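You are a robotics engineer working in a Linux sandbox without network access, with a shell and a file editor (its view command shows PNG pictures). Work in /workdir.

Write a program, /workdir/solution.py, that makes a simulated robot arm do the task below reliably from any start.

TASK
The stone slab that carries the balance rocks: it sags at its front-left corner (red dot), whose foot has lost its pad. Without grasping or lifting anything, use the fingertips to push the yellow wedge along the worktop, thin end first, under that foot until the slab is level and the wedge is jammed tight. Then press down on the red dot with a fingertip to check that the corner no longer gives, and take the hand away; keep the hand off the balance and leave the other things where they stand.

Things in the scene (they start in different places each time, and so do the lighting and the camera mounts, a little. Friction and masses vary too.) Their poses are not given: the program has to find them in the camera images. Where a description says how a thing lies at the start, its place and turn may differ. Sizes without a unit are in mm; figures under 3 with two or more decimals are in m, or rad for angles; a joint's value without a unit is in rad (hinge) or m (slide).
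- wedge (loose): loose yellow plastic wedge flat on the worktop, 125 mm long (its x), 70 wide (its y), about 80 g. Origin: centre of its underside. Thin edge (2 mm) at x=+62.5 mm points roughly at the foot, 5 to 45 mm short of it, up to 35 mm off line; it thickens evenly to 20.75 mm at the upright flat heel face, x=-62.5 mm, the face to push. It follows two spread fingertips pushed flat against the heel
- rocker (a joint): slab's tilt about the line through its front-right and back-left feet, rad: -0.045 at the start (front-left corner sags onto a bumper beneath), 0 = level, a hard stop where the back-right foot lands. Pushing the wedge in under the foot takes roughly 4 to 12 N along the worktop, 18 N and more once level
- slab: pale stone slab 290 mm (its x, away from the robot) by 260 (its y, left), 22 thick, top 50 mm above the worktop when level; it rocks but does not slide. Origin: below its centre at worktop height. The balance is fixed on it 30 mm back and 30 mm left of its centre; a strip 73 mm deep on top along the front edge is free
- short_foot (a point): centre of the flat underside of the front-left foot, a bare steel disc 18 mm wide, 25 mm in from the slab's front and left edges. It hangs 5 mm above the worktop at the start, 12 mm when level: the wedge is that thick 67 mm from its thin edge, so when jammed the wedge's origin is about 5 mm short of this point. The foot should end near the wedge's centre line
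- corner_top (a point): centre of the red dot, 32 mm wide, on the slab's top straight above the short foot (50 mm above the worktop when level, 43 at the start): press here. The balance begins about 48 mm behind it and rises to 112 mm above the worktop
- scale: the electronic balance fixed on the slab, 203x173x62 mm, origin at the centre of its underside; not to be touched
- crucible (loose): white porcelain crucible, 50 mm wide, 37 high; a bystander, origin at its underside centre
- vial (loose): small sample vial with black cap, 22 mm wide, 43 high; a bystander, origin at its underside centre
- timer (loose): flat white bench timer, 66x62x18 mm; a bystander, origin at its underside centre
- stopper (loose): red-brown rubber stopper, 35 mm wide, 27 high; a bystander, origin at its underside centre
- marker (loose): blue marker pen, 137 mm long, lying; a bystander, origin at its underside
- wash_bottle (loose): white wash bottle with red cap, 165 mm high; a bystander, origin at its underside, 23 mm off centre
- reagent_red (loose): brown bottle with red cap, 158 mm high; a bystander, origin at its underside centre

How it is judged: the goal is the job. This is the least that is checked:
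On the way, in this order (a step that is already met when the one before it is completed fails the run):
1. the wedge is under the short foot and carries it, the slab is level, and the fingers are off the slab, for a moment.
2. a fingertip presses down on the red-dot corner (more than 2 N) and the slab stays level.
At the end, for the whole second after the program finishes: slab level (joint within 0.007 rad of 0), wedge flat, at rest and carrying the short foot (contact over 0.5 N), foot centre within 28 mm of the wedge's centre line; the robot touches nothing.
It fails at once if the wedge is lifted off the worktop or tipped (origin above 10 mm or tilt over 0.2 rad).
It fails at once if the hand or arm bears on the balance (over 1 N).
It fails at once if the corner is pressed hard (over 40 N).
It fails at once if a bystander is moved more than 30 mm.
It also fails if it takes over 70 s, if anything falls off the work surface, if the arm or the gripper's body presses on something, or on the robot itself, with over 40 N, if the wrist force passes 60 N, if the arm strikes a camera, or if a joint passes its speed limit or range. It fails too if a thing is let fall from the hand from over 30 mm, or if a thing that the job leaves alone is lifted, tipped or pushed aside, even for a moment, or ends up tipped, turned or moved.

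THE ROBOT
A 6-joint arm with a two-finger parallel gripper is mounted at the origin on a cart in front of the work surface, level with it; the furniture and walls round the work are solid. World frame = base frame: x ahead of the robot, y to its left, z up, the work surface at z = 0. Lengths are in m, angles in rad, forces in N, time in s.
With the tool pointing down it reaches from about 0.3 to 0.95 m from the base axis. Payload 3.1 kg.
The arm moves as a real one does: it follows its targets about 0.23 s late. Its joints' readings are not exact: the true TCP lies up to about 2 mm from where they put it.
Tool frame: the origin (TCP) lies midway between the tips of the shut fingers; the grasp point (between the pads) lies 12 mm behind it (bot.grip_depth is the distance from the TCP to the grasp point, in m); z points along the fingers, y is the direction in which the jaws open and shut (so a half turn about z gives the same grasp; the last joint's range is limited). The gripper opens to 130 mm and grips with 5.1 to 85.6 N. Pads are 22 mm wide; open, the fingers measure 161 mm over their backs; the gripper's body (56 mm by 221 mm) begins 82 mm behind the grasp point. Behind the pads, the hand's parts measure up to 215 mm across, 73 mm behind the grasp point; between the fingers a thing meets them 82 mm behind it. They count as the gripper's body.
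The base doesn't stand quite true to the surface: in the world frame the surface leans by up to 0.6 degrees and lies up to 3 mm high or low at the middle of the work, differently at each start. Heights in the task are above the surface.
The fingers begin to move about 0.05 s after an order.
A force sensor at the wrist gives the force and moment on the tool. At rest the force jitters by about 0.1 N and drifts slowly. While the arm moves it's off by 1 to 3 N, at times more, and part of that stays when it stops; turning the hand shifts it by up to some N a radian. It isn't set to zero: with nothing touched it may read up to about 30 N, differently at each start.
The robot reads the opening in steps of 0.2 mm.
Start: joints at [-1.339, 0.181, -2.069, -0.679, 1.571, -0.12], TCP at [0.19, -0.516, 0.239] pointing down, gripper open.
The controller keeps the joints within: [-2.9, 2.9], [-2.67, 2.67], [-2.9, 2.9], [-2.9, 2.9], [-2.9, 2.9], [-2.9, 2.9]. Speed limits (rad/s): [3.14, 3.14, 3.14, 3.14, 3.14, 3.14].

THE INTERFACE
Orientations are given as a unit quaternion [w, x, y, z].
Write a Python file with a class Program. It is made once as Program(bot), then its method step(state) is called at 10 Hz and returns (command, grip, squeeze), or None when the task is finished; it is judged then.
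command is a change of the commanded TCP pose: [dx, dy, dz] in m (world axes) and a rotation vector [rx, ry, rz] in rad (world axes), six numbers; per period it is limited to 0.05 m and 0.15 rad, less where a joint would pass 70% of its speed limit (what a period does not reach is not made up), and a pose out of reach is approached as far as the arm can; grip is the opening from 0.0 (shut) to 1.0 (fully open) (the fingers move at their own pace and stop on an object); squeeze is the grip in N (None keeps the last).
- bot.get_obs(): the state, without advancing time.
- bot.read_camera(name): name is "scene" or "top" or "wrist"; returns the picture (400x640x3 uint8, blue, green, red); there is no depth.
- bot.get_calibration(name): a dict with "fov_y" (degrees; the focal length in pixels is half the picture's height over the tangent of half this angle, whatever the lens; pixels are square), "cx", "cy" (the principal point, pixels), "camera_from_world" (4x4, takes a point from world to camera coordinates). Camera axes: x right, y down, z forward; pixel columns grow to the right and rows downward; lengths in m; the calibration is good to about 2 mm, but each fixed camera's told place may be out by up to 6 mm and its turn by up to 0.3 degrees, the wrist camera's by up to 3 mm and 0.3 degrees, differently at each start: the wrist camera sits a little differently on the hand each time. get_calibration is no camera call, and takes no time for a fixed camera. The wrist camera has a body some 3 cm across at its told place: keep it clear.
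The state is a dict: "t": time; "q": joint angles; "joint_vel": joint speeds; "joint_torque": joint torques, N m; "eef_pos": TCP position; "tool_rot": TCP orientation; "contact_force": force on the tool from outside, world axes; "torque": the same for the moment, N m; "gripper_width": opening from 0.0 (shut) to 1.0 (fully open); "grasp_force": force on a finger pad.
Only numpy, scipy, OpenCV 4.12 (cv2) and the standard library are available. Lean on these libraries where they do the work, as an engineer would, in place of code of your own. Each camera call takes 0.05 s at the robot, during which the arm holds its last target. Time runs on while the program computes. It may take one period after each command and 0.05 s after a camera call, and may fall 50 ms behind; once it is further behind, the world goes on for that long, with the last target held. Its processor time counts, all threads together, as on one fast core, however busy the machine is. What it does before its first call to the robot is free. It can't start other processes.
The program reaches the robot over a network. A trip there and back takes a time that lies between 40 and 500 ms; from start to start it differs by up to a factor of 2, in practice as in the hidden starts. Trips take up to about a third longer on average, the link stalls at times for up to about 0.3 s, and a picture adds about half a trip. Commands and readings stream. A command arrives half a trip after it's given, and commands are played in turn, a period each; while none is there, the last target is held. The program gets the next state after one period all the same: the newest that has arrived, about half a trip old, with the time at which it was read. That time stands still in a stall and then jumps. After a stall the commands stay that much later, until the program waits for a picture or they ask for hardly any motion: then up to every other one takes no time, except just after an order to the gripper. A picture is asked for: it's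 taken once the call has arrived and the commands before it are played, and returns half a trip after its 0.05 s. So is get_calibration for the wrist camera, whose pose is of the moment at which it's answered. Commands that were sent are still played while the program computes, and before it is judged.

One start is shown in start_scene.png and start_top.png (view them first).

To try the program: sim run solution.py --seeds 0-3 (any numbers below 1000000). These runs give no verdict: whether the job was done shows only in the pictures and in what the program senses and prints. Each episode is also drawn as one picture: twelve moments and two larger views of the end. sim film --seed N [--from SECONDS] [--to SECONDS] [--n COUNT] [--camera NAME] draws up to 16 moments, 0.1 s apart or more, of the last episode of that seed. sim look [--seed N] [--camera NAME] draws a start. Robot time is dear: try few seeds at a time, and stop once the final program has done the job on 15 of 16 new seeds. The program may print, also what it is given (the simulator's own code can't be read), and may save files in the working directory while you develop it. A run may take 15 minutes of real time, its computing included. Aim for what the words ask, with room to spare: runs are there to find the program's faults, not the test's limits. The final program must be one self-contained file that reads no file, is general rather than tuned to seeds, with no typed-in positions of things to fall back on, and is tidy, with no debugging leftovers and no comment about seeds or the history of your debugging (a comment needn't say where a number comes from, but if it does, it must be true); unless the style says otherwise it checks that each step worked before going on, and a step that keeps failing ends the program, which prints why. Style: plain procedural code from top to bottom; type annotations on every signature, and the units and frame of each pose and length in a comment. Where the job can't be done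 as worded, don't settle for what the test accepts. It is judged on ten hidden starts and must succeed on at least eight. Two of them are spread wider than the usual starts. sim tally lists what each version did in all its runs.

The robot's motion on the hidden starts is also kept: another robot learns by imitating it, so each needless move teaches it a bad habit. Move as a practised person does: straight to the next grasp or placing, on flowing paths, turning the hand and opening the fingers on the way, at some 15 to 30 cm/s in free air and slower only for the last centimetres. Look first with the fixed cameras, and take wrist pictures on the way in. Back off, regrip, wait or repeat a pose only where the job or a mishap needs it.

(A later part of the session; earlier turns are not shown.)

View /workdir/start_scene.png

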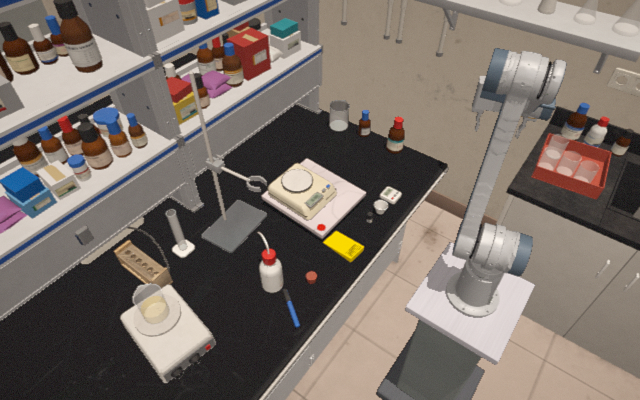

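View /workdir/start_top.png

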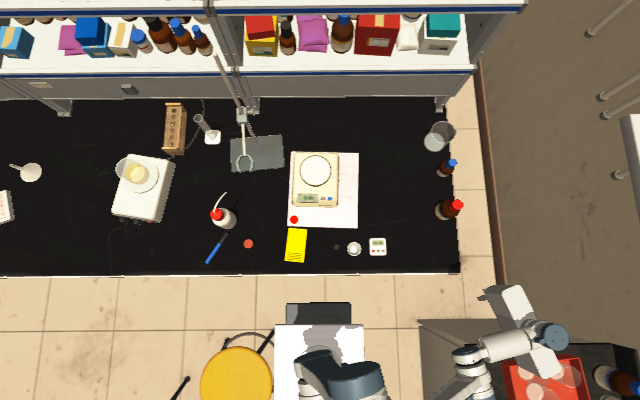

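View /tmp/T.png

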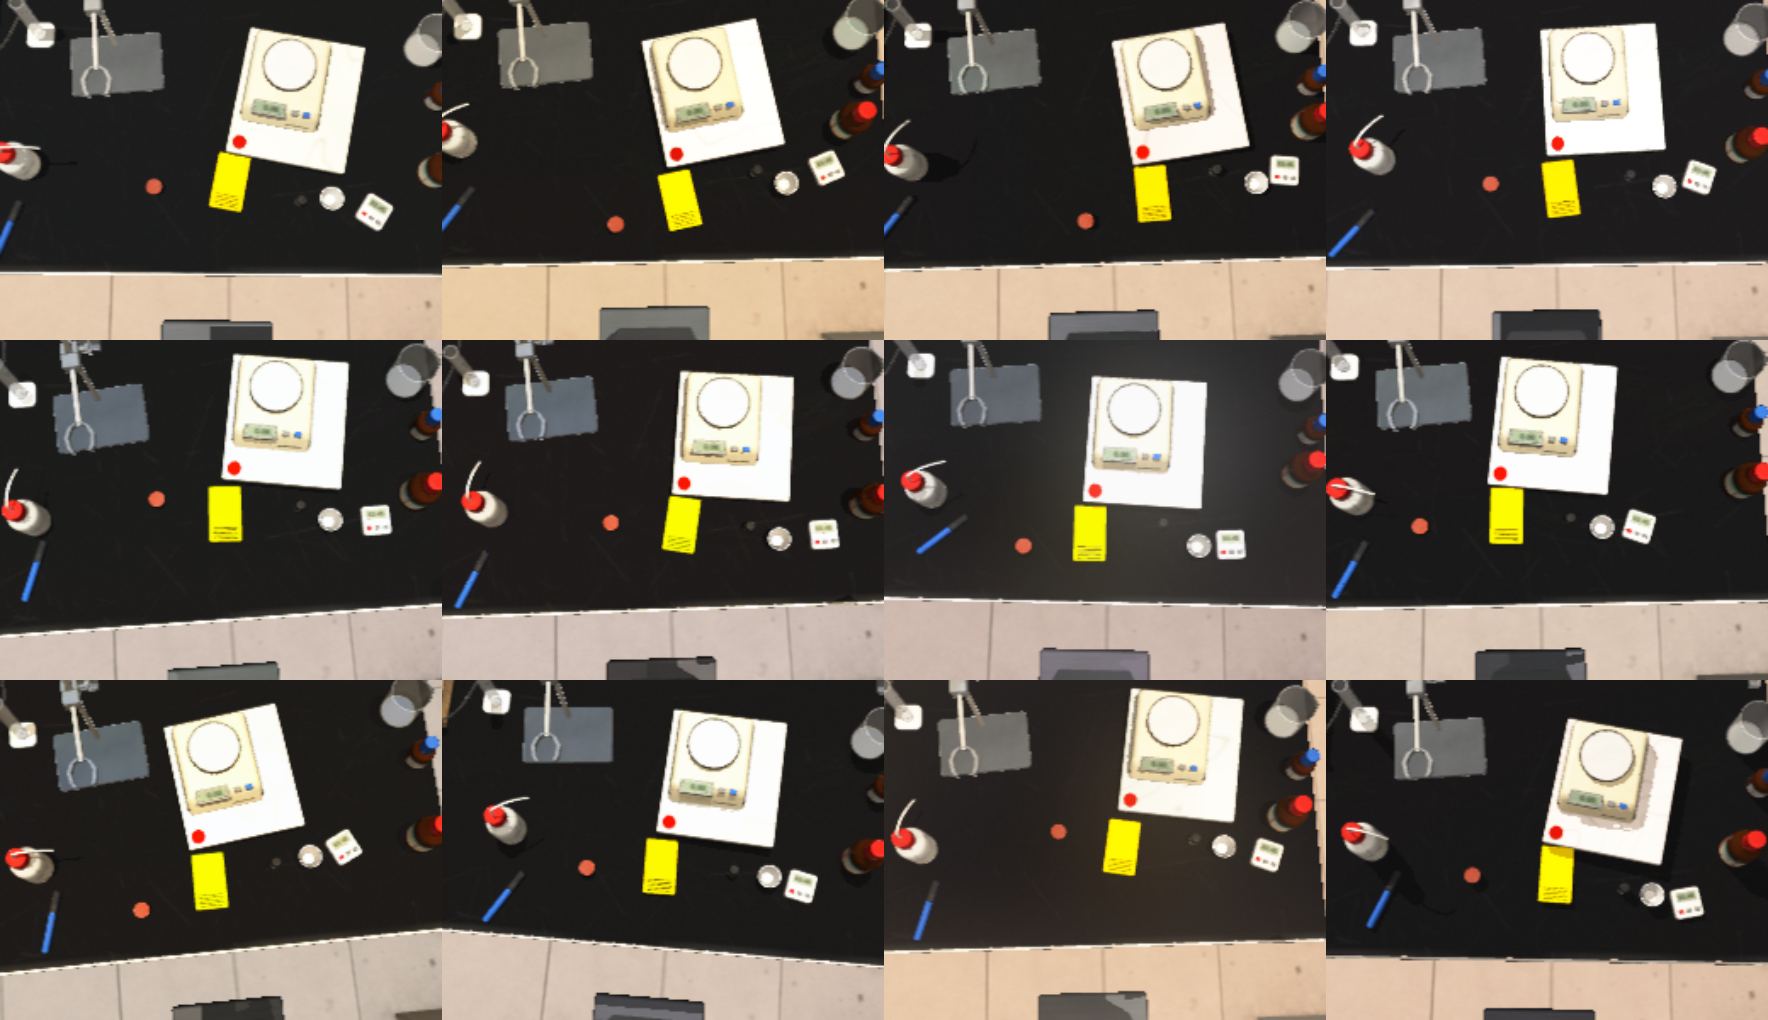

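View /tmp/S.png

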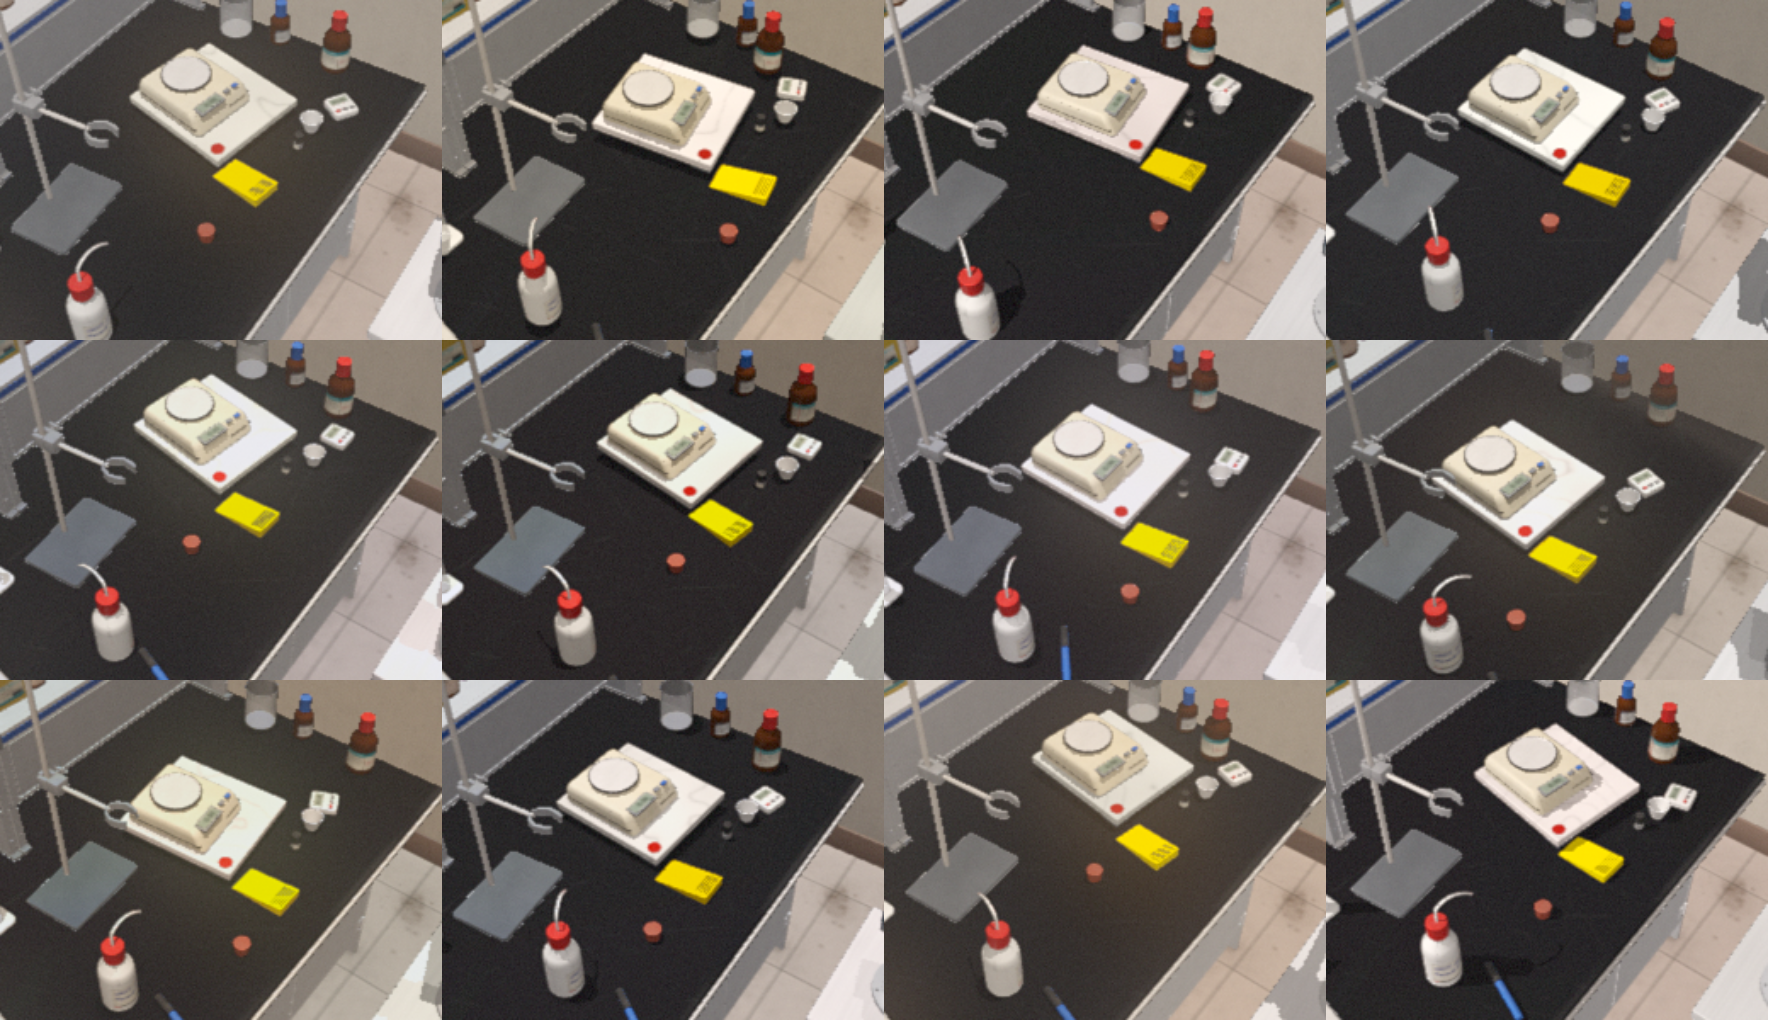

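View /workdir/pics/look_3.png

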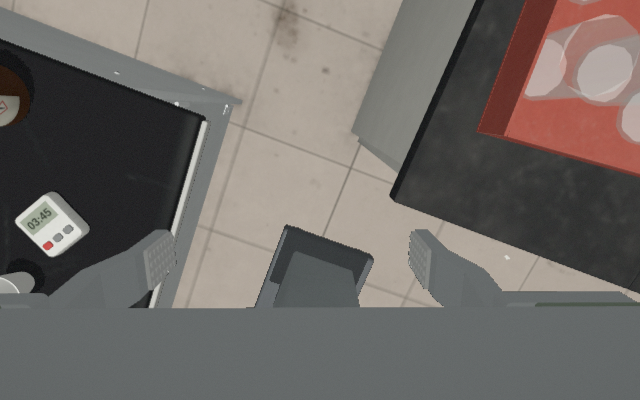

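```bash
cd /workdir; mkdir -p dev; cat > dev/probe.py <<'E'
import numpy as np, pickle, time
class Program:
    def __init__(s,bot):
        s.bot=bot; s.n=0
        d={}
        print(bot.get_obs(), bot.grip_depth, [a for a in dir(bot) if a[0]!='_'])
        for c in ('top','scene','wrist'):
            d[c]=(bot.read_camera(c),bot.get_calibration(c)); print(c,d[c][1], bot.get_obs()['t'])
        d['obs']=bot.get_obs()
        pickle.dump(d,open(f'/workdir/dev/probe_{int(time.time()*1000)}.pkl','wb'))
    def step(s,st):
        s.n+=1; print(st['t'],st['contact_force'])
        if s.n>3: return None
        return np.zeros(6),1.0,None
E
sim run dev/probe.py --seeds 0-1; ls dev
```

```text
seed 0: ran (2.81 s)
  peaks (forces smoothed over 0.04 s; joint_speed as a share of its limit): {'wrist_N': 0.34, 'joint_speed': 0.0}
  printed:
    {'t': 0.0, 'q': array([-1.33907083,  0.18483992, -2.07346405, -0.67682881,  1.56887171,
           -0.12011294]), 'joint_vel': array([-3.48062057e-04,  2.06361117e-03, -3.85350003e-03,  1.71078203e-03,
           -9.74781845e-04, -4.86828545e-05]), 'joint_torque': array([-1.88656670e+00, -2.17783038e+01,  1.46676746e+01, -4.38357552e+00,
           -2.29401421e-03,  1.15812271e-02]), 'eef_pos': array([ 0.18851289, -0.51391839,  0.23392494]), 'tool_rot': array([-0.00284171,  0.81993727, -0.57242766, -0.00462166]), 'contact_force': array([ 2.56376571,  4.75251619, -7.94929833]), 'torque': array([ 0.15147532, -0.01164999,  0.04246512]), 'grasp_force': 0.0, 'gripper_width': 1.000230096640589} 0.0115 ['PlanningError', 'get_calibration', 'get_obs', 'grip_depth', 'read_camera']
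    top {'fov_y': 58.3328977284324, 'cx': 316.0246000362504, 'cy': 194.46853735005607, 'camera_from_world': array([[ 0.0025716 , -0.99999185, -0.00311111,  0.01019815],
           [-0.98074025, -0.00191446, -0.19530716,  0.60627845],
           [ 0.19529961,  0.00355345, -0.98073719,  1.2592348 ],
           [ 0.        ,  0.        ,  0.        ,  1.        ]])} 0.2083
    scene {'fov_y': 48.64755048480277, 'cx': 321.2896865640973, 'cy': 201.46054319927583, 'camera_from_world': array([[-0.83430372, -0.55091635, -0.02069974,  0.46680027],
           [-0.39053401,  0.61708977, -0.6831423 ,  0.27297579],
           [ 0.38912786, -0.56186421, -0.72999186,  1.40292089],
           [ 0.        ,  0.        ,  0.        ,  1.        ]])} 0.5417
    wrist {'fov_y': 61.33540068134428, 'cx': 317.4141531108996, 'cy': 196.6820954190546, 'camera_from_world': array([[-9.38428397e-01, -3.45473469e-01,  4.76043534e-04,
            -1.50197885e-02],
           [-3.34148320e-01,  9.08013482e-01,  2.52698274e-01,
             4.96335988e-01],
           [-8.77328033e-02,  2.36980167e-01, -9.67545015e-01,
             5.55474097e-01],
           [ 0.00000000e+00,  0.00000000e+00,  0.00000000e+00,
             1.00000000e+00]])} 1.0167
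    1.0167 [ 2.53146449  4.48135681 -7.84808171]
    1.0917 [ 2.61674634  4.63256662 -7.75311121]
    1.2167 [ 2.61289872  4.60263408 -7.8391754 ]
    1.2917 [ 2.62106712  4.49942254 -7.80713069]
seed 1: ran (2.82 s)
  peaks (forces smoothed over 0.04 s; joint_speed as a share of its limit): {'wrist_N': 0.02, 'joint_speed': 0.0}
  printed:
    {'t': 0.0, 'q': array([-1.34058997,  0.18081267, -2.07347461, -0.67681164,  1.57073993,
           -0.12008816]), 'joint_vel': array([-3.13386335e-04,  7.84370935e-05, -7.08966322e-04,  4.45699336e-05,
            1.13760588e-03,  6.94824596e-04]), 'joint_torque': array([  0.20120791, -26.37142542,  14.71133606,  -4.40955715,
             0.31703699,   0.0269935 ]), 'eef_pos': array([ 0.18818015, -0.51411357,  0.23610517]), 'tool_rot': array([-0.00220695,  0.81949974, -0.57306982, -0.00250668]), 'contact_force': array([ 0.65936877, -4.65551456, -2.05320136]), 'torque': array([0.01476321, 0.00263656, 0.00731531]), 'grasp_force': 0.0, 'gripper_width': 1.000230096640589} 0.0115 ['PlanningError', 'get_calibration', 'get_obs', 'grip_depth', 'read_camera']
    top {'fov_y': 58.3328977284324, 'cx': 316.0246000362504, 'cy': 194.46853735005607, 'camera_from_world': array([[-0.01900699, -0.99981062,  0.00417869,  0.00566029],
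           [-0.98640849,  0.01806964, -0.16331495,  0.57452723],
           [ 0.16320852, -0.00722602, -0.98656513,  1.27127586],
           [ 0.        ,  0.        ,  0.        ,  1.        ]])} 0.2167
    scene {'fov_y': 48.64755048480277, 'cx': 321.2896865640973, 'cy': 201.46054319927583, 'camera_from_world': array([[-0.80884355, -0.58801707,  0.00283519,  0.50814042],
           [-0.43034435,  0.58865824, -0.68431368,  0.29301154],
           [ 0.40071917, -0.55472281, -0.72918225,  1.3997735 ],
           [ 0.        ,  0.        ,  0.        ,  1.        ]])} 0.5417
    wrist {'fov_y': 61.33540068134428, 'cx': 317.4141531108996, 'cy': 196.6820954190546, 'camera_from_world': array([[-9.38931010e-01, -3.44104149e-01, -9.44898669e-04,
            -1.42199804e-02],
           [-3.33515099e-01,  9.09354601e-01,  2.48680295e-01,
             4.97359251e-01],
           [-8.47126732e-02,  2.33808778e-01, -9.68585163e-01,
             5.55634370e-01],
           [ 0.00000000e+00,  0.00000000e+00,  0.00000000e+00,
             1.00000000e+00]])} 1.05
    1.05 [ 0.67400133 -4.6781699  -2.0944577 ]
    1.1333 [ 0.62133829 -4.63792911 -2.04158062]
    1.225 [ 0.60955238 -4.6549189  -2.08426856]
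    1.3417 [ 0.65677984 -4.63417669 -1.96625238]
seed 0 drawn, picture: /workdir/pics/film_2_0.png
seed 1 drawn, picture: /workdir/pics/film_2_1.png
2 run
probe.py
probe_1799212866565.pkl
probe_1799212866591.pkl
```

```bash
cd /workdir; cat > dev/a.py <<'E'
import pickle,glob,numpy as np,cv2
from scipy.spatial.transform import Rotation as R
np.set_printoptions(precision=4,suppress=True)
def ray(c,uv,z):
    f=200/np.tan(np.radians(c['fov_y'])/2); T=np.linalg.inv(c['camera_from_world'])
    d=T[:3,:3]@[(uv[0]-c['cx'])/f,(uv[1]-c['cy'])/f,1]; return T[:3,3]+d*(z-T[2,3])/d[2]
for p in sorted(glob.glob('dev/probe_*.pkl')):
    d=pickle.load(open(p,'rb')); o=d['obs']
    Rt=R.from_quat(o['tool_rot'],scalar_first=True).as_matrix()
    T=np.linalg.inv(d['wrist'][1]['camera_from_world'])
    print('tool',Rt,'\ncam in tool',Rt.T@(T[:3,3]-o['eef_pos']),'\n',Rt.T@T[:3,:3])
    for n in('top','scene'):
        im,c=d[n]; print(n,np.linalg.inv(c['camera_from_world'])[:3,3])
        h=cv2.cvtColor(im,cv2.COLOR_BGR2HSV)
        for nm,m,z in(('y',cv2.inRange(h,(20,150,120),(38,255,255)),.011),('r',cv2.inRange(h,(0,150,120),(7,255,255))|cv2.inRange(h,(172,150,120),(180,255,255)),.043)):
            k,l,s,ce=cv2.connectedComponentsWithStats(m)
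            for i in range(1,k):
                w=ray(c,ce[i],z)
                if s[i,4]>15 and .3<w[0]<.9 and abs(w[1])<.5: print(nm,s[i,4],w,np.median(im[l==i],0))
E
python3 dev/a.py
```

View /workdir/pics/film_2_0.png

```text
tool [[ 0.3445 -0.9388 -0.0043]
 [-0.9387 -0.3445  0.0099]
 [-0.0108  0.0006 -0.9999]] 
cam in tool [ 0.0713  0.0142 -0.1789] 
 [[ 0.001  -0.9702 -0.2423]
 [ 1.      0.001   0.0001]
 [ 0.0002 -0.2423  0.9702]]
top [0.3486 0.0069 1.3534]
y 646 [ 0.5303 -0.0215  0.011 ] [  0. 249. 255.]
r 46 [ 0.6147 -0.0421  0.043 ] [ 12.   27.5 242. ]
r 117 [0.5884 0.4747 0.043 ] [ 42.  53. 233.]
r 68 [0.5164 0.1437 0.043 ] [ 68.5  97.  215. ]
scene [-0.0499  0.877   1.2203]
y 574 [ 0.5127 -0.0167  0.011 ] [  0.  216.  240.5]
r 26 [ 0.6019 -0.0405  0.043 ] [ 55.5  68.  198. ]
r 183 [0.6188 0.3888 0.043 ] [ 60.  64. 194.]
tool [[ 0.3432 -0.9393 -0.0015]
 [-0.9393 -0.3432  0.0065]
 [-0.0066 -0.0008 -1.    ]] 
cam in tool [ 0.0713  0.0142 -0.1789] 
 [[ 0.001  -0.9702 -0.2422]
 [ 1.      0.001   0.0001]
 [ 0.0002 -0.2422  0.9702]]
top [0.3593 0.0045 1.348 ]
y 675 [ 0.4555 -0.0527  0.011 ] [  0. 252. 255.]
r 94 [ 0.6426 -0.4671  0.043 ] [ 29.  46. 251.]
r 115 [0.6153 0.4691 0.043 ] [ 32.  49. 239.]
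r 46 [ 0.5529 -0.0464  0.043 ] [  5.  22. 230.]
r 74 [0.4051 0.0861 0.043 ] [ 59.   91.5 215. ]
scene [-0.0238  0.9028  1.2198]
y 598 [ 0.4588 -0.0507  0.011 ] [  0. 230. 255.]
r 28 [ 0.5597 -0.0473  0.043 ] [ 26.  42. 197.]
r 179 [0.6604 0.3818 0.043 ] [ 51.  61. 196.]
```

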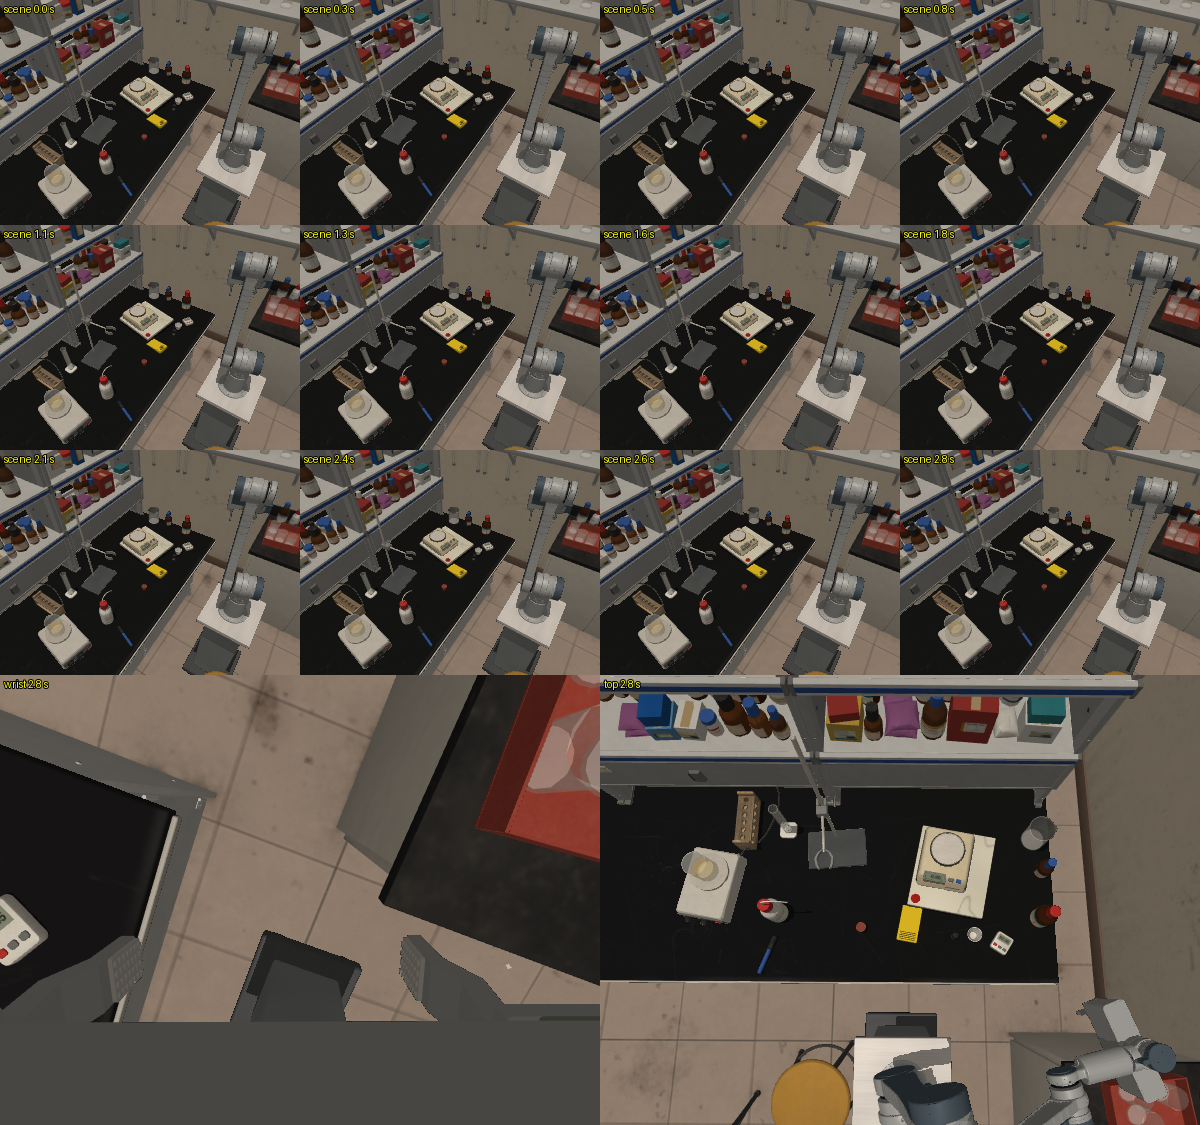

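```bash
cd /workdir; cat > dev/b.py <<'E'
exec(open('dev/a.py').read().split('for p in')[0])
d=pickle.load(open(sorted(glob.glob('dev/probe_*.pkl'))[0],'rb'))
g=cv2.imread('pics/look_3.png').astype(float).mean(2)
for x in (5,20,190,220,300,340,400,460): 
    c=np.abs(np.diff(g[300:315,x])); print(x,300+(c**2*np.arange(14)).sum()/(c**2).sum())
g=d['top'][0].astype(float).mean(2)
xs=np.arange(10,440,10); ys=[255+np.argmax(np.diff(g[255:300,x])>40) for x in xs]; print(np.polyfit((xs-320)/320,ys,2))
cv2.imwrite('/tmp/x.png',np.vstack([d['top'][0],d['scene'][0]]))
def tri(a,b):
    A=[];B=[]
    for c,uv in((d['top'][1],a),(d['scene'][1],b)):
        p,q=ray(c,uv,0),ray(c,uv,1);u=(q-p)/np.linalg.norm(q-p);M=np.eye(3)-np.outer(u,u);A.append(M);B.append(M@p)
    return np.linalg.lstsq(np.vstack(A),np.hstack(B),rcond=None)[0]
print(tri((190+96/1.7,110+82/1.7),(190+102/1.7,110+132/1.7)))
E
python3 dev/b.py
```

```text
5 306.19053398058253
20 305.5507425742574
190 307.0694355906439
220 307.08330275229355
300 306.056338028169
340 306.262156448203
400 305.98072099190136
460 304.40193704600483
[  0.3545   2.2415 269.4497]
[0.6697 0.224  0.283 ]
```

```bash
cd /workdir; cat > solution.py <<'E'
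"""Level a rocking slab: push the wedge under its short foot, then press the corner.

Lengths are in m, angles in rad, forces in N, times in s. Positions are in the
world frame unless a comment says otherwise. A yaw is a turn about world z,
counted from world x. The wedge frame has its origin at the centre of the
underside and its x axis towards the thin edge.
"""
from collections.abc import Generator
from dataclasses import dataclass
from typing import Any

import cv2
import numpy as np
from scipy.optimize import least_squares
from scipy.spatial.transform import Rotation

Array = np.ndarray
Order = tuple[Array, float, float]  # TCP pose change (m, rad; world), opening (0..1), squeeze (N)
Steps = Generator[Order, None, Any]

# The things (m).
HALF_LENGTH = 0.0625
HALF_WIDTH = 0.035
HEEL_HEIGHT = 0.02075
EDGE_HEIGHT = 0.002
WEDGE_CORNERS = np.array([  # wedge frame
    [x, y, z]
    for x, top in ((-HALF_LENGTH, HEEL_HEIGHT), (HALF_LENGTH, EDGE_HEIGHT))
    for y in (-HALF_WIDTH, HALF_WIDTH)
    for z in (0.0, top)
])
SEATED_GAP = 0.0675  # from the heel face to the foot's centre when the slab is level
DOT_RADIUS = 0.016
DOT_Z_SAGGED = 0.043  # above the worktop
DOT_Z_LEVEL = 0.050  # above the worktop

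# The robot.
PERIOD = 0.1  # s
FULL_OPENING = 0.130  # m
FINGER_FRONT = 0.011  # m from the TCP to the fingers' pushing face, along tool x
SQUEEZE = 10.0  # N
UP = np.array([0.0, 0.0, 1.0])

# The motion.
PUSH_OPENING = 0.042  # m between the pads
PUSH_Z = 0.010  # m, TCP above the worktop
LOOK_Z = 0.085  # m, TCP above the worktop
STAND_OFF = 0.014  # m between fingers and heel on the way down
ACCELERATION = 0.6  # m/s^2
JAM_FORCE = 24.0  # N
PRESS_FORCE = 8.0  # N


class Failure(Exception):
    """A step did not work; the message says why."""


@dataclass
class Camera:
    focal: float  # pixels
    centre: Array  # principal point, pixels
    pose: Array  # 4x4, camera frame to world


@dataclass
class Arm:
    bot: Any
    state: dict[str, Any]  # newest readings
    position: Array  # commanded TCP position, m, world
    rotation: Rotation  # commanded TCP orientation, world
    opening: float  # commanded gap between the pads, m


# ---------------------------------------------------------------- geometry

def heading(yaw: float) -> Array:
    """Level unit vector (world) at this yaw."""
    return np.array([np.cos(yaw), np.sin(yaw), 0.0])


def bearing(vector: Array) -> float:
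    """Yaw (rad) of a world vector."""
    return float(np.arctan2(vector[1], vector[0]))


def at_height(point: Array, z: float) -> Array:
    """The point (m, world) straight above or below this one at world height z."""
    return np.array([point[0], point[1], z])


def hand_down(yaw: float) -> Rotation:
    """Tool orientation (world) with the fingers down and tool x at this yaw."""
    return Rotation.from_euler("xz", [np.pi, yaw])


def tool_pose(state: dict[str, Any]) -> Array:
    """Measured 4x4 pose, tool frame to world (m)."""
    pose = np.eye(4)
    pose[:3, :3] = Rotation.from_quat(state["tool_rot"], scalar_first=True).as_matrix()
    pose[:3, 3] = state["eef_pos"]
    return pose


def heel_of(wedge: Array) -> Array:
    """Middle of the heel's lower edge (m, world) for a wedge pose [x, y, yaw] (world)."""
    return at_height(wedge, 0.0) - HALF_LENGTH * heading(wedge[2])


def in_wedge_frame(wedge: Array, points: Array) -> Array:
    """World points (m) in the frame of a wedge at [x, y, yaw] (world)."""
    return Rotation.from_euler("z", -wedge[2]).apply(points - at_height(wedge, 0.0))


# ---------------------------------------------------------------- seeing

def get_camera(bot: Any, name: str) -> Camera:
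    told = bot.get_calibration(name)
    focal = 200.0 / np.tan(np.radians(told["fov_y"]) / 2)
    return Camera(focal, np.array([told["cx"], told["cy"]]), np.linalg.inv(told["camera_from_world"]))


def project(camera: Camera, points: Array) -> Array:
    """Pixels (n x 2) of world points (n x 3, m)."""
    local = (points - camera.pose[:3, 3]) @ camera.pose[:3, :3]
    return camera.focal * local[:, :2] / local[:, 2:] + camera.centre


def back_project(camera: Camera, pixels: Array, z: float) -> Array:
    """World points (n x 3, m) at world height z that are seen at these pixels (n x 2)."""
    rays = np.column_stack([(pixels - camera.centre) / camera.focal, np.ones(len(pixels))])
    rays = rays @ camera.pose[:3, :3].T
    return camera.pose[:3, 3] + rays * ((z - camera.pose[2, 3]) / rays[:, 2:])


def outlines(mask: Array) -> list[Array]:
    """Outlines (n x 2, pixels) of the blobs in a boolean mask, specks left out."""
    contours, _ = cv2.findContours(mask.astype(np.uint8), cv2.RETR_EXTERNAL, cv2.CHAIN_APPROX_NONE)
    return [contour[:, 0].astype(float) for contour in contours if len(contour) >= 12]


def yellow_outlines(picture: Array) -> list[Array]:
    hue, saturation, value = cv2.split(cv2.cvtColor(picture, cv2.COLOR_BGR2HSV))
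    return outlines((hue >= 18) & (hue <= 40) & (saturation > 150) & (value > 70))


def red_outlines(picture: Array) -> list[Array]:
    hue, saturation, value = cv2.split(cv2.cvtColor(picture, cv2.COLOR_BGR2HSV))
    return outlines(((hue <= 10) | (hue >= 168)) & (saturation > 110) & (value > 70))


def find_dots(picture: Array, camera: Camera, z: float) -> list[Array]:
    """Centres (m, world) of the dot-sized red discs on pale ground at world height z."""
    angles = np.linspace(0.0, 2 * np.pi, 16, endpoint=False)
    ring = 1.35 * DOT_RADIUS * np.array([heading(angle) for angle in angles])
    dots = []
    for outline in red_outlines(picture):
        rim = back_project(camera, outline, z)[:, :2]
        centre_mm, axes_mm, _ = cv2.fitEllipse((1000 * rim).astype(np.float32))
        if not 22 < min(axes_mm) <= max(axes_mm) < 42:
            continue
        centre = at_height(np.array(centre_mm) / 1000, z)
        pixels = np.clip(np.rint(project(camera, centre + ring)), 0, [639, 399]).astype(int)
        ground = picture[pixels[:, 1], pixels[:, 0]]
        if np.median(ground.min(axis=1)) > 0.45 * np.median(ground.max(axis=1)) > 40:
            dots.append(centre)
    return dots


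def silhouette_distance(camera: Camera, wedge: Array, pixels: Array) -> Array:
    """How far (pixels) each pixel lies outside the silhouette of a wedge at [x, y, yaw] (world)."""
    corners = project(camera, Rotation.from_euler("z", wedge[2]).apply(WEDGE_CORNERS) + at_height(wedge, 0.0))
    hull = corners[cv2.convexHull(corners.astype(np.float32), returnPoints=False)[:, 0]]
    edges = np.roll(hull, -1, axis=0) - hull
    normals = np.column_stack([edges[:, 1], -edges[:, 0]]) / np.linalg.norm(edges, axis=1)[:, None]
    return (pixels @ normals.T - np.sum(normals * hull, axis=1)).max(axis=1)


def fit_wedge(camera: Camera, outline: Array, guess: Array, shown: float) -> Array | None:
    """Wedge pose [x, y, yaw] (world) that fits a yellow outline, or None if none does.

    Only the part within `shown` (m) of the heel is used, as the slab may hide the rest.
    The fit allows for an outline that blur has made evenly too large or small.
    """
    def residuals(trial: Array, pixels: Array) -> Array:
        return silhouette_distance(camera, trial[:3], pixels) - trial[3]

    outline = outline[np.all((outline > 1) & (outline < [638, 398]), axis=1)]
    points = back_project(camera, outline, 0.7 * HEEL_HEIGHT)
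    estimate = np.append(guess, 0.0)
    for _ in range(2):
        pixels = outline[in_wedge_frame(estimate, points)[:, 0] < shown - HALF_LENGTH]
        if len(pixels) < 20:
            return None
        fit = least_squares(residuals, estimate, args=(pixels,), loss="soft_l1", f_scale=0.7,
                            x_scale=[0.001, 0.001, 0.01, 1.0], max_nfev=25)
        estimate = fit.x
    pixel_size = np.linalg.norm(camera.pose[:3, 3] - at_height(estimate, 0.0)) / camera.focal  # m
    if np.median(np.abs(fit.fun)) > 1.5 or abs(estimate[3]) * pixel_size > 0.006:
        return None
    return estimate[:3]


def survey(bot: Any) -> tuple[Array, Array]:
    """Wedge pose [x, y, yaw] and the dot's centre (m, rad; world) from a fixed camera."""
    for name in ("top", "scene", "top"):
        camera = get_camera(bot, name)
        picture = bot.read_camera(name)
        dots = find_dots(picture, camera, DOT_Z_SAGGED)
        for outline in yellow_outlines(picture):
            rim = back_project(camera, outline, HEEL_HEIGHT / 2)[:, :2]
            centre_mm, sides_mm, _ = cv2.minAreaRect((1000 * rim).astype(np.float32))
            if not (55 < min(sides_mm) < 100 and 85 < max(sides_mm) < 160):
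                continue
            centre = np.array(centre_mm) / 1000
            for dot in dots:
                if np.linalg.norm(dot[:2] - centre) < 0.16:
                    wedge = fit_wedge(camera, outline, np.append(centre, bearing(dot[:2] - centre)), 0.09)
                    if wedge is not None:
                        return wedge, dot
    raise Failure("the fixed cameras do not show the wedge in front of the red dot")


def wrist_picture(arm: Arm, mount: Camera) -> tuple[Array, Camera]:
    """A wrist picture and its camera; the pose of `mount` is in the tool frame."""
    before = tool_pose(arm.state)
    picture = arm.bot.read_camera("wrist")
    arm.state = arm.bot.get_obs()
    pose = tool_pose(arm.state)
    pose[:3, 3] += 0.25 * (before[:3, 3] - pose[:3, 3])  # the picture is a little older than the state
    return picture, Camera(mount.focal, mount.centre, pose @ mount.pose)


def refine_wedge(picture: Array, camera: Camera, guess: Array, shown: float) -> Array | None:
    """Wedge pose [x, y, yaw] (world) near a guess, from a close picture; None if not seen."""
    blobs = yellow_outlines(picture)
    wedge = fit_wedge(camera, max(blobs, key=len), guess, shown) if blobs else None
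    if wedge is None or np.linalg.norm(wedge[:2] - guess[:2]) > 0.04 or abs(wedge[2] - guess[2]) > 0.4:
        return None
    return wedge


# ---------------------------------------------------------------- moving

def order(arm: Arm, position: Array, rotation: Rotation) -> Order:
    """One period's command that takes the TCP's target to this pose (m, world)."""
    change = np.concatenate([position - arm.position, (rotation * arm.rotation.inv()).as_rotvec()])
    arm.position, arm.rotation = position, rotation
    return change, arm.opening / FULL_OPENING, SQUEEZE


def glide(arm: Arm, controls: list[Array], yaw: float, top_speed: float,
          start_speed: float = 0.0, end_speed: float = 0.0) -> Steps:
    """Follow the Bezier curve from the present target over `controls` (m, world).

    The hand turns to `yaw` on the way. Speeds are in m/s.
    """
    curve = np.array([arm.position, *controls])[:, None, :]
    share = np.linspace(0.0, 1.0, 200)[:, None]
    while len(curve) > 1:
        curve = (1 - share) * curve[:-1] + share * curve[1:]
    path = curve[0]
    pieces = np.linalg.norm(np.diff(path, axis=0), axis=1)
    distance = np.append(0.0, np.cumsum(pieces))
    speed = np.sqrt(np.minimum(start_speed ** 2 + 2 * ACCELERATION * distance,
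                               end_speed ** 2 + 2 * ACCELERATION * (distance[-1] - distance)))
    speed = np.clip(speed, 1e-3, top_speed)
    times = np.append(0.0, np.cumsum(2 * pieces / (speed[1:] + speed[:-1])))
    start = arm.rotation
    turn = (hand_down(yaw) * start.inv()).as_rotvec()
    for time in np.linspace(0.0, times[-1], max(1, round(times[-1] / PERIOD)) + 1)[1:]:
        position = np.array([np.interp(time, times, axis) for axis in path.T])
        progress = min(1.0, 1.15 * np.interp(time, times, distance) / max(distance[-1], 1e-9))
        eased = progress ** 2 * (3 - 2 * progress)
        yield order(arm, position, Rotation.from_rotvec(eased * turn) * start)


def push(arm: Arm, direction: Array, goal: Array, force: float, fast: float, creep: float,
         slow_zone: float, overrun: float) -> Steps:
    bias = arm.state["contact_force"].copy()
    while True:
        load = (bias - arm.state["contact_force"]) @ direction
        left = (goal - arm.position) @ direction
        if load > force:
            return True
        if left < -overrun:
            return False
        speed = np.clip(3.0 * (left - slow_zone), creep, fast)
        yield order(arm, arm.position + speed * PERIOD * direction, arm.rotation)


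def wait(arm: Arm, n: int) -> Steps:
    for _ in range(n):
        yield order(arm, arm.position, arm.rotation)


# ---------------------------------------------------------------- the job

def job(arm: Arm) -> Steps:
    mount = get_camera(arm.bot, "wrist")
    mount.pose = np.linalg.inv(tool_pose(arm.bot.get_obs())) @ mount.pose
    wedge, dot = survey(arm.bot)
    print("top", wedge, dot, in_wedge_frame(wedge, dot))
    yaw = bearing(dot - heel_of(wedge))
    arm.opening = PUSH_OPENING
    look = at_height(heel_of(wedge) - (FINGER_FRONT + STAND_OFF) * heading(yaw), LOOK_Z)
    yield from glide(arm, [at_height(look, 0.19), look], yaw, 0.3)
    picture, camera = wrist_picture(arm, mount)
    close = refine_wedge(picture, camera, wedge, 0.09)
    print("wrist", close, find_dots(picture, camera, DOT_Z_SAGGED))
    dot = dot + heel_of(close) - heel_of(wedge)
    wedge = close
    yaw = bearing(dot - heel_of(wedge))
    ahead = heading(yaw)
    behind = at_height(heel_of(wedge) - (FINGER_FRONT + STAND_OFF) * ahead, PUSH_Z)
    yield from glide(arm, [behind + 0.03 * UP, behind], yaw, 0.15)
    yield from wait(arm, 4)
    goal = dot - (SEATED_GAP + FINGER_FRONT) * ahead
    print("goal", goal, ahead, arm.state["t"])
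    print((yield from push(arm, ahead, goal, JAM_FORCE, 0.04, 0.005, 0.008, 0.025)))
    yield from wait(arm, 5)
    picture, camera = wrist_picture(arm, mount)
    guess = np.append((arm.state["eef_pos"] + (FINGER_FRONT + HALF_LENGTH) * ahead)[:2], yaw)
    wedge = refine_wedge(picture, camera, guess, 0.03)
    dots = find_dots(picture, camera, DOT_Z_LEVEL)
    print("jam", guess, wedge, dots)
    if dots:
        dot = dots[0]
    if wedge is not None:
        print("foot in wedge", in_wedge_frame(wedge, dot))
    yield from glide(arm, [arm.position - 0.015 * ahead], yaw, 0.1)
    arm.opening = 0.0
    over = at_height(dot, DOT_Z_LEVEL + 0.012)
    yield from glide(arm, [at_height(arm.position, 0.10), at_height(over, 0.10), over], yaw, 0.2)
    yield from wait(arm, 4)
    print((yield from push(arm, -UP, at_height(dot, DOT_Z_LEVEL), PRESS_FORCE, 0.02, 0.005, 0.006, 0.012)))
    yield from wait(arm, 5)
    yield from glide(arm, [arm.position + 0.04 * UP, at_height(dot - 0.1 * ahead, 0.13)], yaw, 0.2)
    yield from wait(arm, 3)
    wrist_picture(arm, mount)


class Program:
    def __init__(self, bot: Any) -> None:
        state = bot.get_obs()
        rotation = Rotation.from_quat(state["tool_rot"], scalar_first=True)
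        self.arm = Arm(bot, state, np.array(state["eef_pos"]), rotation, FULL_OPENING)
        self.steps = job(self.arm)

    def step(self, state: dict[str, Any]) -> Order | None:
        self.arm.state = state
        try:
            return next(self.steps, None)
        except Failure as failure:
            print(f"Stopped: {failure}.")
            return None
E
cat > dev/tail.py <<'E'

import pickle as _pk, time as _tm
_Inner = Program
class _Bot:
    def __init__(s, b, L): s.b=b; s.L=L
    def get_obs(s): return s.b.get_obs()
    def get_calibration(s,n):
        c=s.b.get_calibration(n); s.L['cal'][n]=c; return c
    def read_camera(s,n):
        a=s.b.get_obs(); p=s.b.read_camera(n); s.L['pics'].append((n,p,a,s.b.get_obs())); return p
class Program:
    def __init__(s,bot):
        s.L={'cal':{},'pics':[],'log':[]}; s.p=_Inner(_Bot(bot,s.L)); s.name=f'/workdir/dev/logs/{_tm.time_ns()}.pkl'
    def step(s,st):
        try: r=s.p.step(st)
        except Exception:
            _pk.dump(s.L,open(s.name,'wb')); raise
        s.L['log'].append((st,s.p.arm.position.copy(),s.p.arm.rotation.as_quat(scalar_first=True)))
        if r is None: _pk.dump(s.L,open(s.name,'wb')); print(s.name)
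        return r
E
mkdir -p dev/logs
cat > dev/off.py <<'E'
import sys;sys.path.insert(0,'/workdir')
from solution import *
import pickle,glob,time
np.set_printoptions(precision=4,suppress=True)
class B:
    def __init__(s,d,only): s.d=d;s.o=only
    def get_calibration(s,n): return s.d[s.o][1]
    def read_camera(s,n): return s.d[s.o][0]
for p in sorted(glob.glob('dev/probe_*.pkl')):
    d=pickle.load(open(p,'rb'))
    for o in('top','scene'):
        t=time.time();w,dot=survey(B(d,o));print(o,w,dot,in_wedge_frame(w,dot),time.time()-t)
for i in range(7,27,2):
    for k,o in enumerate(('top','scene')):
        d[o]=(cv2.imread(f'pics/look_{i+k}.png'),d[o][1])
        try: w,dot=survey(B(d,o));print(i,o,w,dot,in_wedge_frame(w,dot))
        except Failure as e: print(i,o,e)
E
python3 dev/off.py
```

```text
top [ 0.5344 -0.0216 -0.1822] [ 0.6149 -0.0417  0.043 ] [ 0.0828 -0.0052  0.043 ] 0.017314910888671875
scene [ 0.5203 -0.0218 -0.1936] [ 0.6019 -0.0405  0.043 ] [ 0.0837 -0.0027  0.043 ] 0.007721900939941406
top [ 0.4585 -0.0522  0.1932] [ 0.5525 -0.0467  0.043 ] [ 0.0933 -0.0127  0.043 ] 0.006728649139404297
scene [ 0.4642 -0.0542  0.1981] [ 0.5597 -0.0474  0.043 ] [ 0.095  -0.0121  0.043 ] 0.007799863815307617
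7 top [ 0.4722 -0.1201  0.0592] [ 0.5563 -0.0992  0.043 ] [0.0853 0.0159 0.043 ]
7 scene [ 0.5095 -0.077   0.0592] [ 0.5947 -0.056   0.043 ] [0.0863 0.0159 0.043 ]
9 top [ 0.4847 -0.0466  0.0972] [ 0.576  -0.0414  0.043 ] [ 0.0914 -0.0037  0.043 ]
9 scene [ 0.5168 -0.0164  0.0877] [ 0.6107 -0.0117  0.043 ] [ 0.094  -0.0036  0.043 ]
11 top [ 0.517  -0.026   0.0196] [ 0.6103 -0.0475  0.043 ] [ 0.0929 -0.0233  0.043 ]
11 scene [ 0.5747 -0.0102 -0.0492] [ 0.6651 -0.0345  0.043 ] [ 0.0915 -0.0198  0.043 ]
13 top [ 0.4938 -0.0586 -0.1691] [ 0.5763 -0.0641  0.043 ] [0.0822 0.0085 0.043 ]
13 scene [ 0.5073 -0.0309 -0.1597] [ 0.5907 -0.0345  0.043 ] [0.0829 0.0097 0.043 ]
15 top [ 0.4768  0.017  -0.0216] [0.5613 0.0036 0.043 ] [ 0.0847 -0.0116  0.043 ]
15 scene [0.4869 0.0309 0.05  ] [0.5748 0.0264 0.043 ] [ 0.0876 -0.0089  0.043 ]
17 top [ 0.5152  0.0729 -0.0087] [0.6005 0.0833 0.043 ] [0.0852 0.0111 0.043 ]
17 scene [ 0.5225  0.1028 -0.0045] [0.6073 0.1169 0.043 ] [0.0847 0.0144 0.043 ]
19 top [0.4576 0.009  0.081 ] [0.5491 0.0314 0.043 ] [0.093  0.0149 0.043 ]
19 scene [ 0.4852  0.0525 -0.0317] [0.577 0.065 0.043] [0.0914 0.0154 0.043 ]
21 top [ 0.4905 -0.0116 -0.0753] [ 0.5803 -0.031   0.043 ] [ 0.091  -0.0126  0.043 ]
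21 scene [0.5319 0.0526 0.0741] [0.6248 0.0476 0.043 ] [ 0.0922 -0.0119  0.043 ]
23 top [ 0.5327 -0.0556 -0.1579] [ 0.628  -0.0743  0.043 ] [ 0.097  -0.0035  0.043 ]
23 scene [ 0.5582 -0.0491 -0.1988] [ 0.6569 -0.0727  0.043 ] [ 0.1014 -0.0036  0.043 ]
25 top [ 0.4713 -0.0369 -0.0854] [ 0.5563 -0.0368  0.043 ] [0.0846 0.0074 0.043 ]
25 scene [ 0.5368 -0.0216 -0.0783] [ 0.62   -0.0204  0.043 ] [0.0828 0.0077 0.043 ]
```

```bash
cd /workdir; cat solution.py dev/tail.py > dev/logged.py; sim run dev/logged.py --seeds 0
cat > dev/show.py <<'E'
import pickle,glob,sys,numpy as np,cv2
from scipy.spatial.transform import Rotation as R
np.set_printoptions(precision=1,suppress=True,linewidth=200,floatmode='fixed')
p=sorted(glob.glob('dev/logs/*.pkl'))[int(sys.argv[1])]; L=pickle.load(open(p,'rb'))
f0=L['log'][0][0]['contact_force']
for st,c,q in L['log']:
    e=(R.from_quat(q,scalar_first=True)*R.from_quat(st['tool_rot'],scalar_first=True).inv()).as_rotvec()
    print(f"{st['t']:.2f}",c*1e3,st['eef_pos']*1e3,'d',(c-st['eef_pos'])*1e3,'F',st['contact_force']-f0,'r',np.degrees(e),f"{st['gripper_width']*130:.0f}")
P=[x[1] for x in L['pics']]
for x in L['pics']: print(x[0],x[2]['t'],x[3]['t'],x[2]['eef_pos']*1e3,x[3]['eef_pos']*1e3)
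if len(P)%2: P.append(P[0]*0)
cv2.imwrite('/tmp/p.png',np.vstack([np.hstack(P[i:i+2]) for i in range(0,len(P),2)]))
E
python3 dev/show.py -1
```

View /tmp/p.png

```text
seed 0: stopped at 3.30 s: the program stopped with an error, or used up its computing time (3.3 s)
  peaks (forces smoothed over 0.04 s; joint_speed as a share of its limit): {'wrist_N': 1.66, 'joint_speed': 0.23}
  printed:
    Traceback (most recent call last):
      File "/workdir/dev/logged.py", line 370, in step
        try: r=s.p.step(st)
               ~~~~~~~~^^^^
      File "/workdir/dev/logged.py", line 352, in step
        return next(self.steps, None)
      File "/workdir/dev/logged.py", line 310, in job
        dot = dot + heel_of(close) - heel_of(wedge)
                    ~~~~~~~^^^^^^^
      File "/workdir/dev/logged.py", line 106, in heel_of
        return at_height(wedge, 0.0) - HALF_LENGTH * heading(wedge[2])
               ~~~~~~~~~^^^^^^^^^^^^
      File "/workdir/dev/logged.py", line 88, in at_height
        return np.array([point[0], point[1], z])
                         ~~~~~^^^
    TypeError: 'NoneType' object is not subscriptable
    top [ 0.53442367 -0.02157755 -0.18218068] [ 0.61485901 -0.04173253  0.043     ] [ 0.08275578 -0.0052486   0.043     ]
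    wrist None []
seed 0 drawn, picture: /workdir/pics/film_3_0.png
1 run
0.00 [ 190.4 -510.1  233.6] [ 188.5 -513.9  233.9] d [ 1.9  3.8 -0.3] F [0.0 0.0 0.0] r [-0.0 -0.0  0.0] 130
0.51 [ 194.2 -502.7  232.9] [ 188.5 -513.9  233.9] d [ 5.8 11.2 -1.0] F [-0.1 -0.3  0.1] r [ 0.0 -0.0  0.1] 130
0.59 [ 201.3 -489.0  231.7] [ 188.5 -513.9  233.9] d [12.8 25.0 -2.2] F [-0.2 -0.1  0.1] r [ 0.0 -0.0  0.5] 130
0.70 [ 211.1 -469.7  229.9] [ 188.5 -513.9  233.9] d [22.6 44.2 -4.0] F [-0.1 -0.4 -0.1] r [-0.0 -0.0  1.4] 116
0.79 [ 223.7 -445.1  227.5] [ 188.4 -513.6  234.9] d [35.3 68.6 -7.5] F [-0.2 -0.2  0.1] r [0.1 0.0 3.4] 90
0.90 [ 237.5 -418.1  224.6] [ 190.5 -509.5  235.9] d [ 46.9  91.4 -11.3] F [-0.5 -0.8 -0.0] r [0.3 0.1 6.3] 58
1.01 [ 251.2 -391.1  221.6] [ 196.8 -499.3  235.9] d [ 54.5 108.2 -14.3] F [-0.2 -0.6 -0.0] r [0.4 0.1 9.5] 44
1.08 [ 265.0 -364.2  218.3] [ 202.9 -488.6  235.4] d [ 62.1 124.4 -17.1] F [-0.8 -0.3  0.5] r [ 0.4  0.1 13.0] 42
1.21 [ 278.7 -337.3  214.8] [ 216.1 -464.6  233.5] d [ 62.6 127.3 -18.6] F [ 0.2  0.1 -0.1] r [ 0.4  0.1 15.9] 42
1.28 [ 292.5 -310.4  211.0] [ 225.4 -447.2  231.8] d [ 67.0 136.8 -20.8] F [-1.3 -0.3  0.4] r [ 0.3  0.1 19.1] 42
1.41 [ 306.2 -283.5  206.9] [ 242.1 -415.7  228.6] d [ 64.1 132.2 -21.6] F [-0.5  0.6 -0.3] r [ 0.3  0.2 20.6] 42
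1.51 [ 319.9 -256.7  202.5] [ 255.7 -389.4  225.6] d [ 64.1 132.7 -23.1] F [ 0.3  0.1 -0.2] r [ 0.3  0.2 22.0] 42
1.61 [ 333.5 -230.0  197.6] [ 269.7 -362.9  222.4] d [ 63.8 132.9 -24.7] F [-0.4  1.0  0.7] r [ 0.2  0.2 22.9] 42
1.70 [ 347.2 -203.3  192.3] [ 283.0 -338.4  219.2] d [ 64.1 135.0 -26.9] F [-0.4 -0.1  0.1] r [ 0.1  0.4 23.5] 42
1.80 [ 360.7 -176.7  186.4] [ 296.3 -312.1  215.5] d [ 64.4 135.4 -29.1] F [-1.2  0.2 -0.1] r [ 0.1  0.4 23.2] 42
1.88 [ 374.2 -150.3  179.8] [ 306.1 -292.5  212.4] d [ 68.2 142.1 -32.6] F [-0.3 -0.3  0.2] r [ 0.1  0.3 23.3] 42
2.00 [ 387.7 -124.0  172.3] [ 322.9 -259.3  206.9] d [ 64.8 135.3 -34.5] F [-0.8 -0.2  0.3] r [ 0.1  0.4 20.5] 42
2.08 [400.9 -98.1 163.7] [ 333.0 -239.3  203.3] d [ 67.9 141.2 -39.7] F [-0.8 -0.3 -0.5] r [ 0.1  0.4 19.3] 42
2.18 [414.0 -72.6 153.5] [ 347.8 -210.7  198.6] d [ 66.2 138.1 -45.1] F [-1.7  0.1 -0.1] r [ 0.1  0.6 15.9] 42
2.31 [426.6 -47.9 140.9] [ 364.1 -178.6  191.6] d [ 62.4 130.7 -50.7] F [-1.0  0.4  1.3] r [ 0.1  0.7 11.3] 42
2.40 [437.3 -26.9 126.1] [ 376.1 -155.1  185.7] d [ 61.2 128.2 -59.6] F [-1.0 -0.4 -0.4] r [0.2 0.7 8.0] 42
2.51 [444.3 -13.2 110.9] [ 390.3 -127.0  177.7] d [ 54.0 113.8 -66.8] F [-1.8 -0.9 -0.4] r [0.0 0.8 4.8] 42
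2.60 [447.6  -6.7  97.3] [ 402.0 -104.1  170.2] d [ 45.6  97.4 -72.8] F [-1.5 -1.1  0.2] r [0.0 0.8 2.7] 42
2.70 [448.5  -5.0  88.2] [414.7 -79.2 160.2] d [ 33.8  74.3 -72.0] F [-1.1  0.4 -0.3] r [-0.0  0.9  1.2] 42
2.81 [448.6  -4.8  85.0] [427.6 -53.5 147.1] d [ 20.9  48.7 -62.1] F [-0.7  0.0  0.0] r [-0.2  0.9  0.3] 42
top 0.0917 0.3917 [ 188.5 -513.9  233.9] [ 188.5 -514.0  234.0]
wrist 2.9 3.2 [436.4 -35.5 134.5] [448.4  -7.9  99.1]
```

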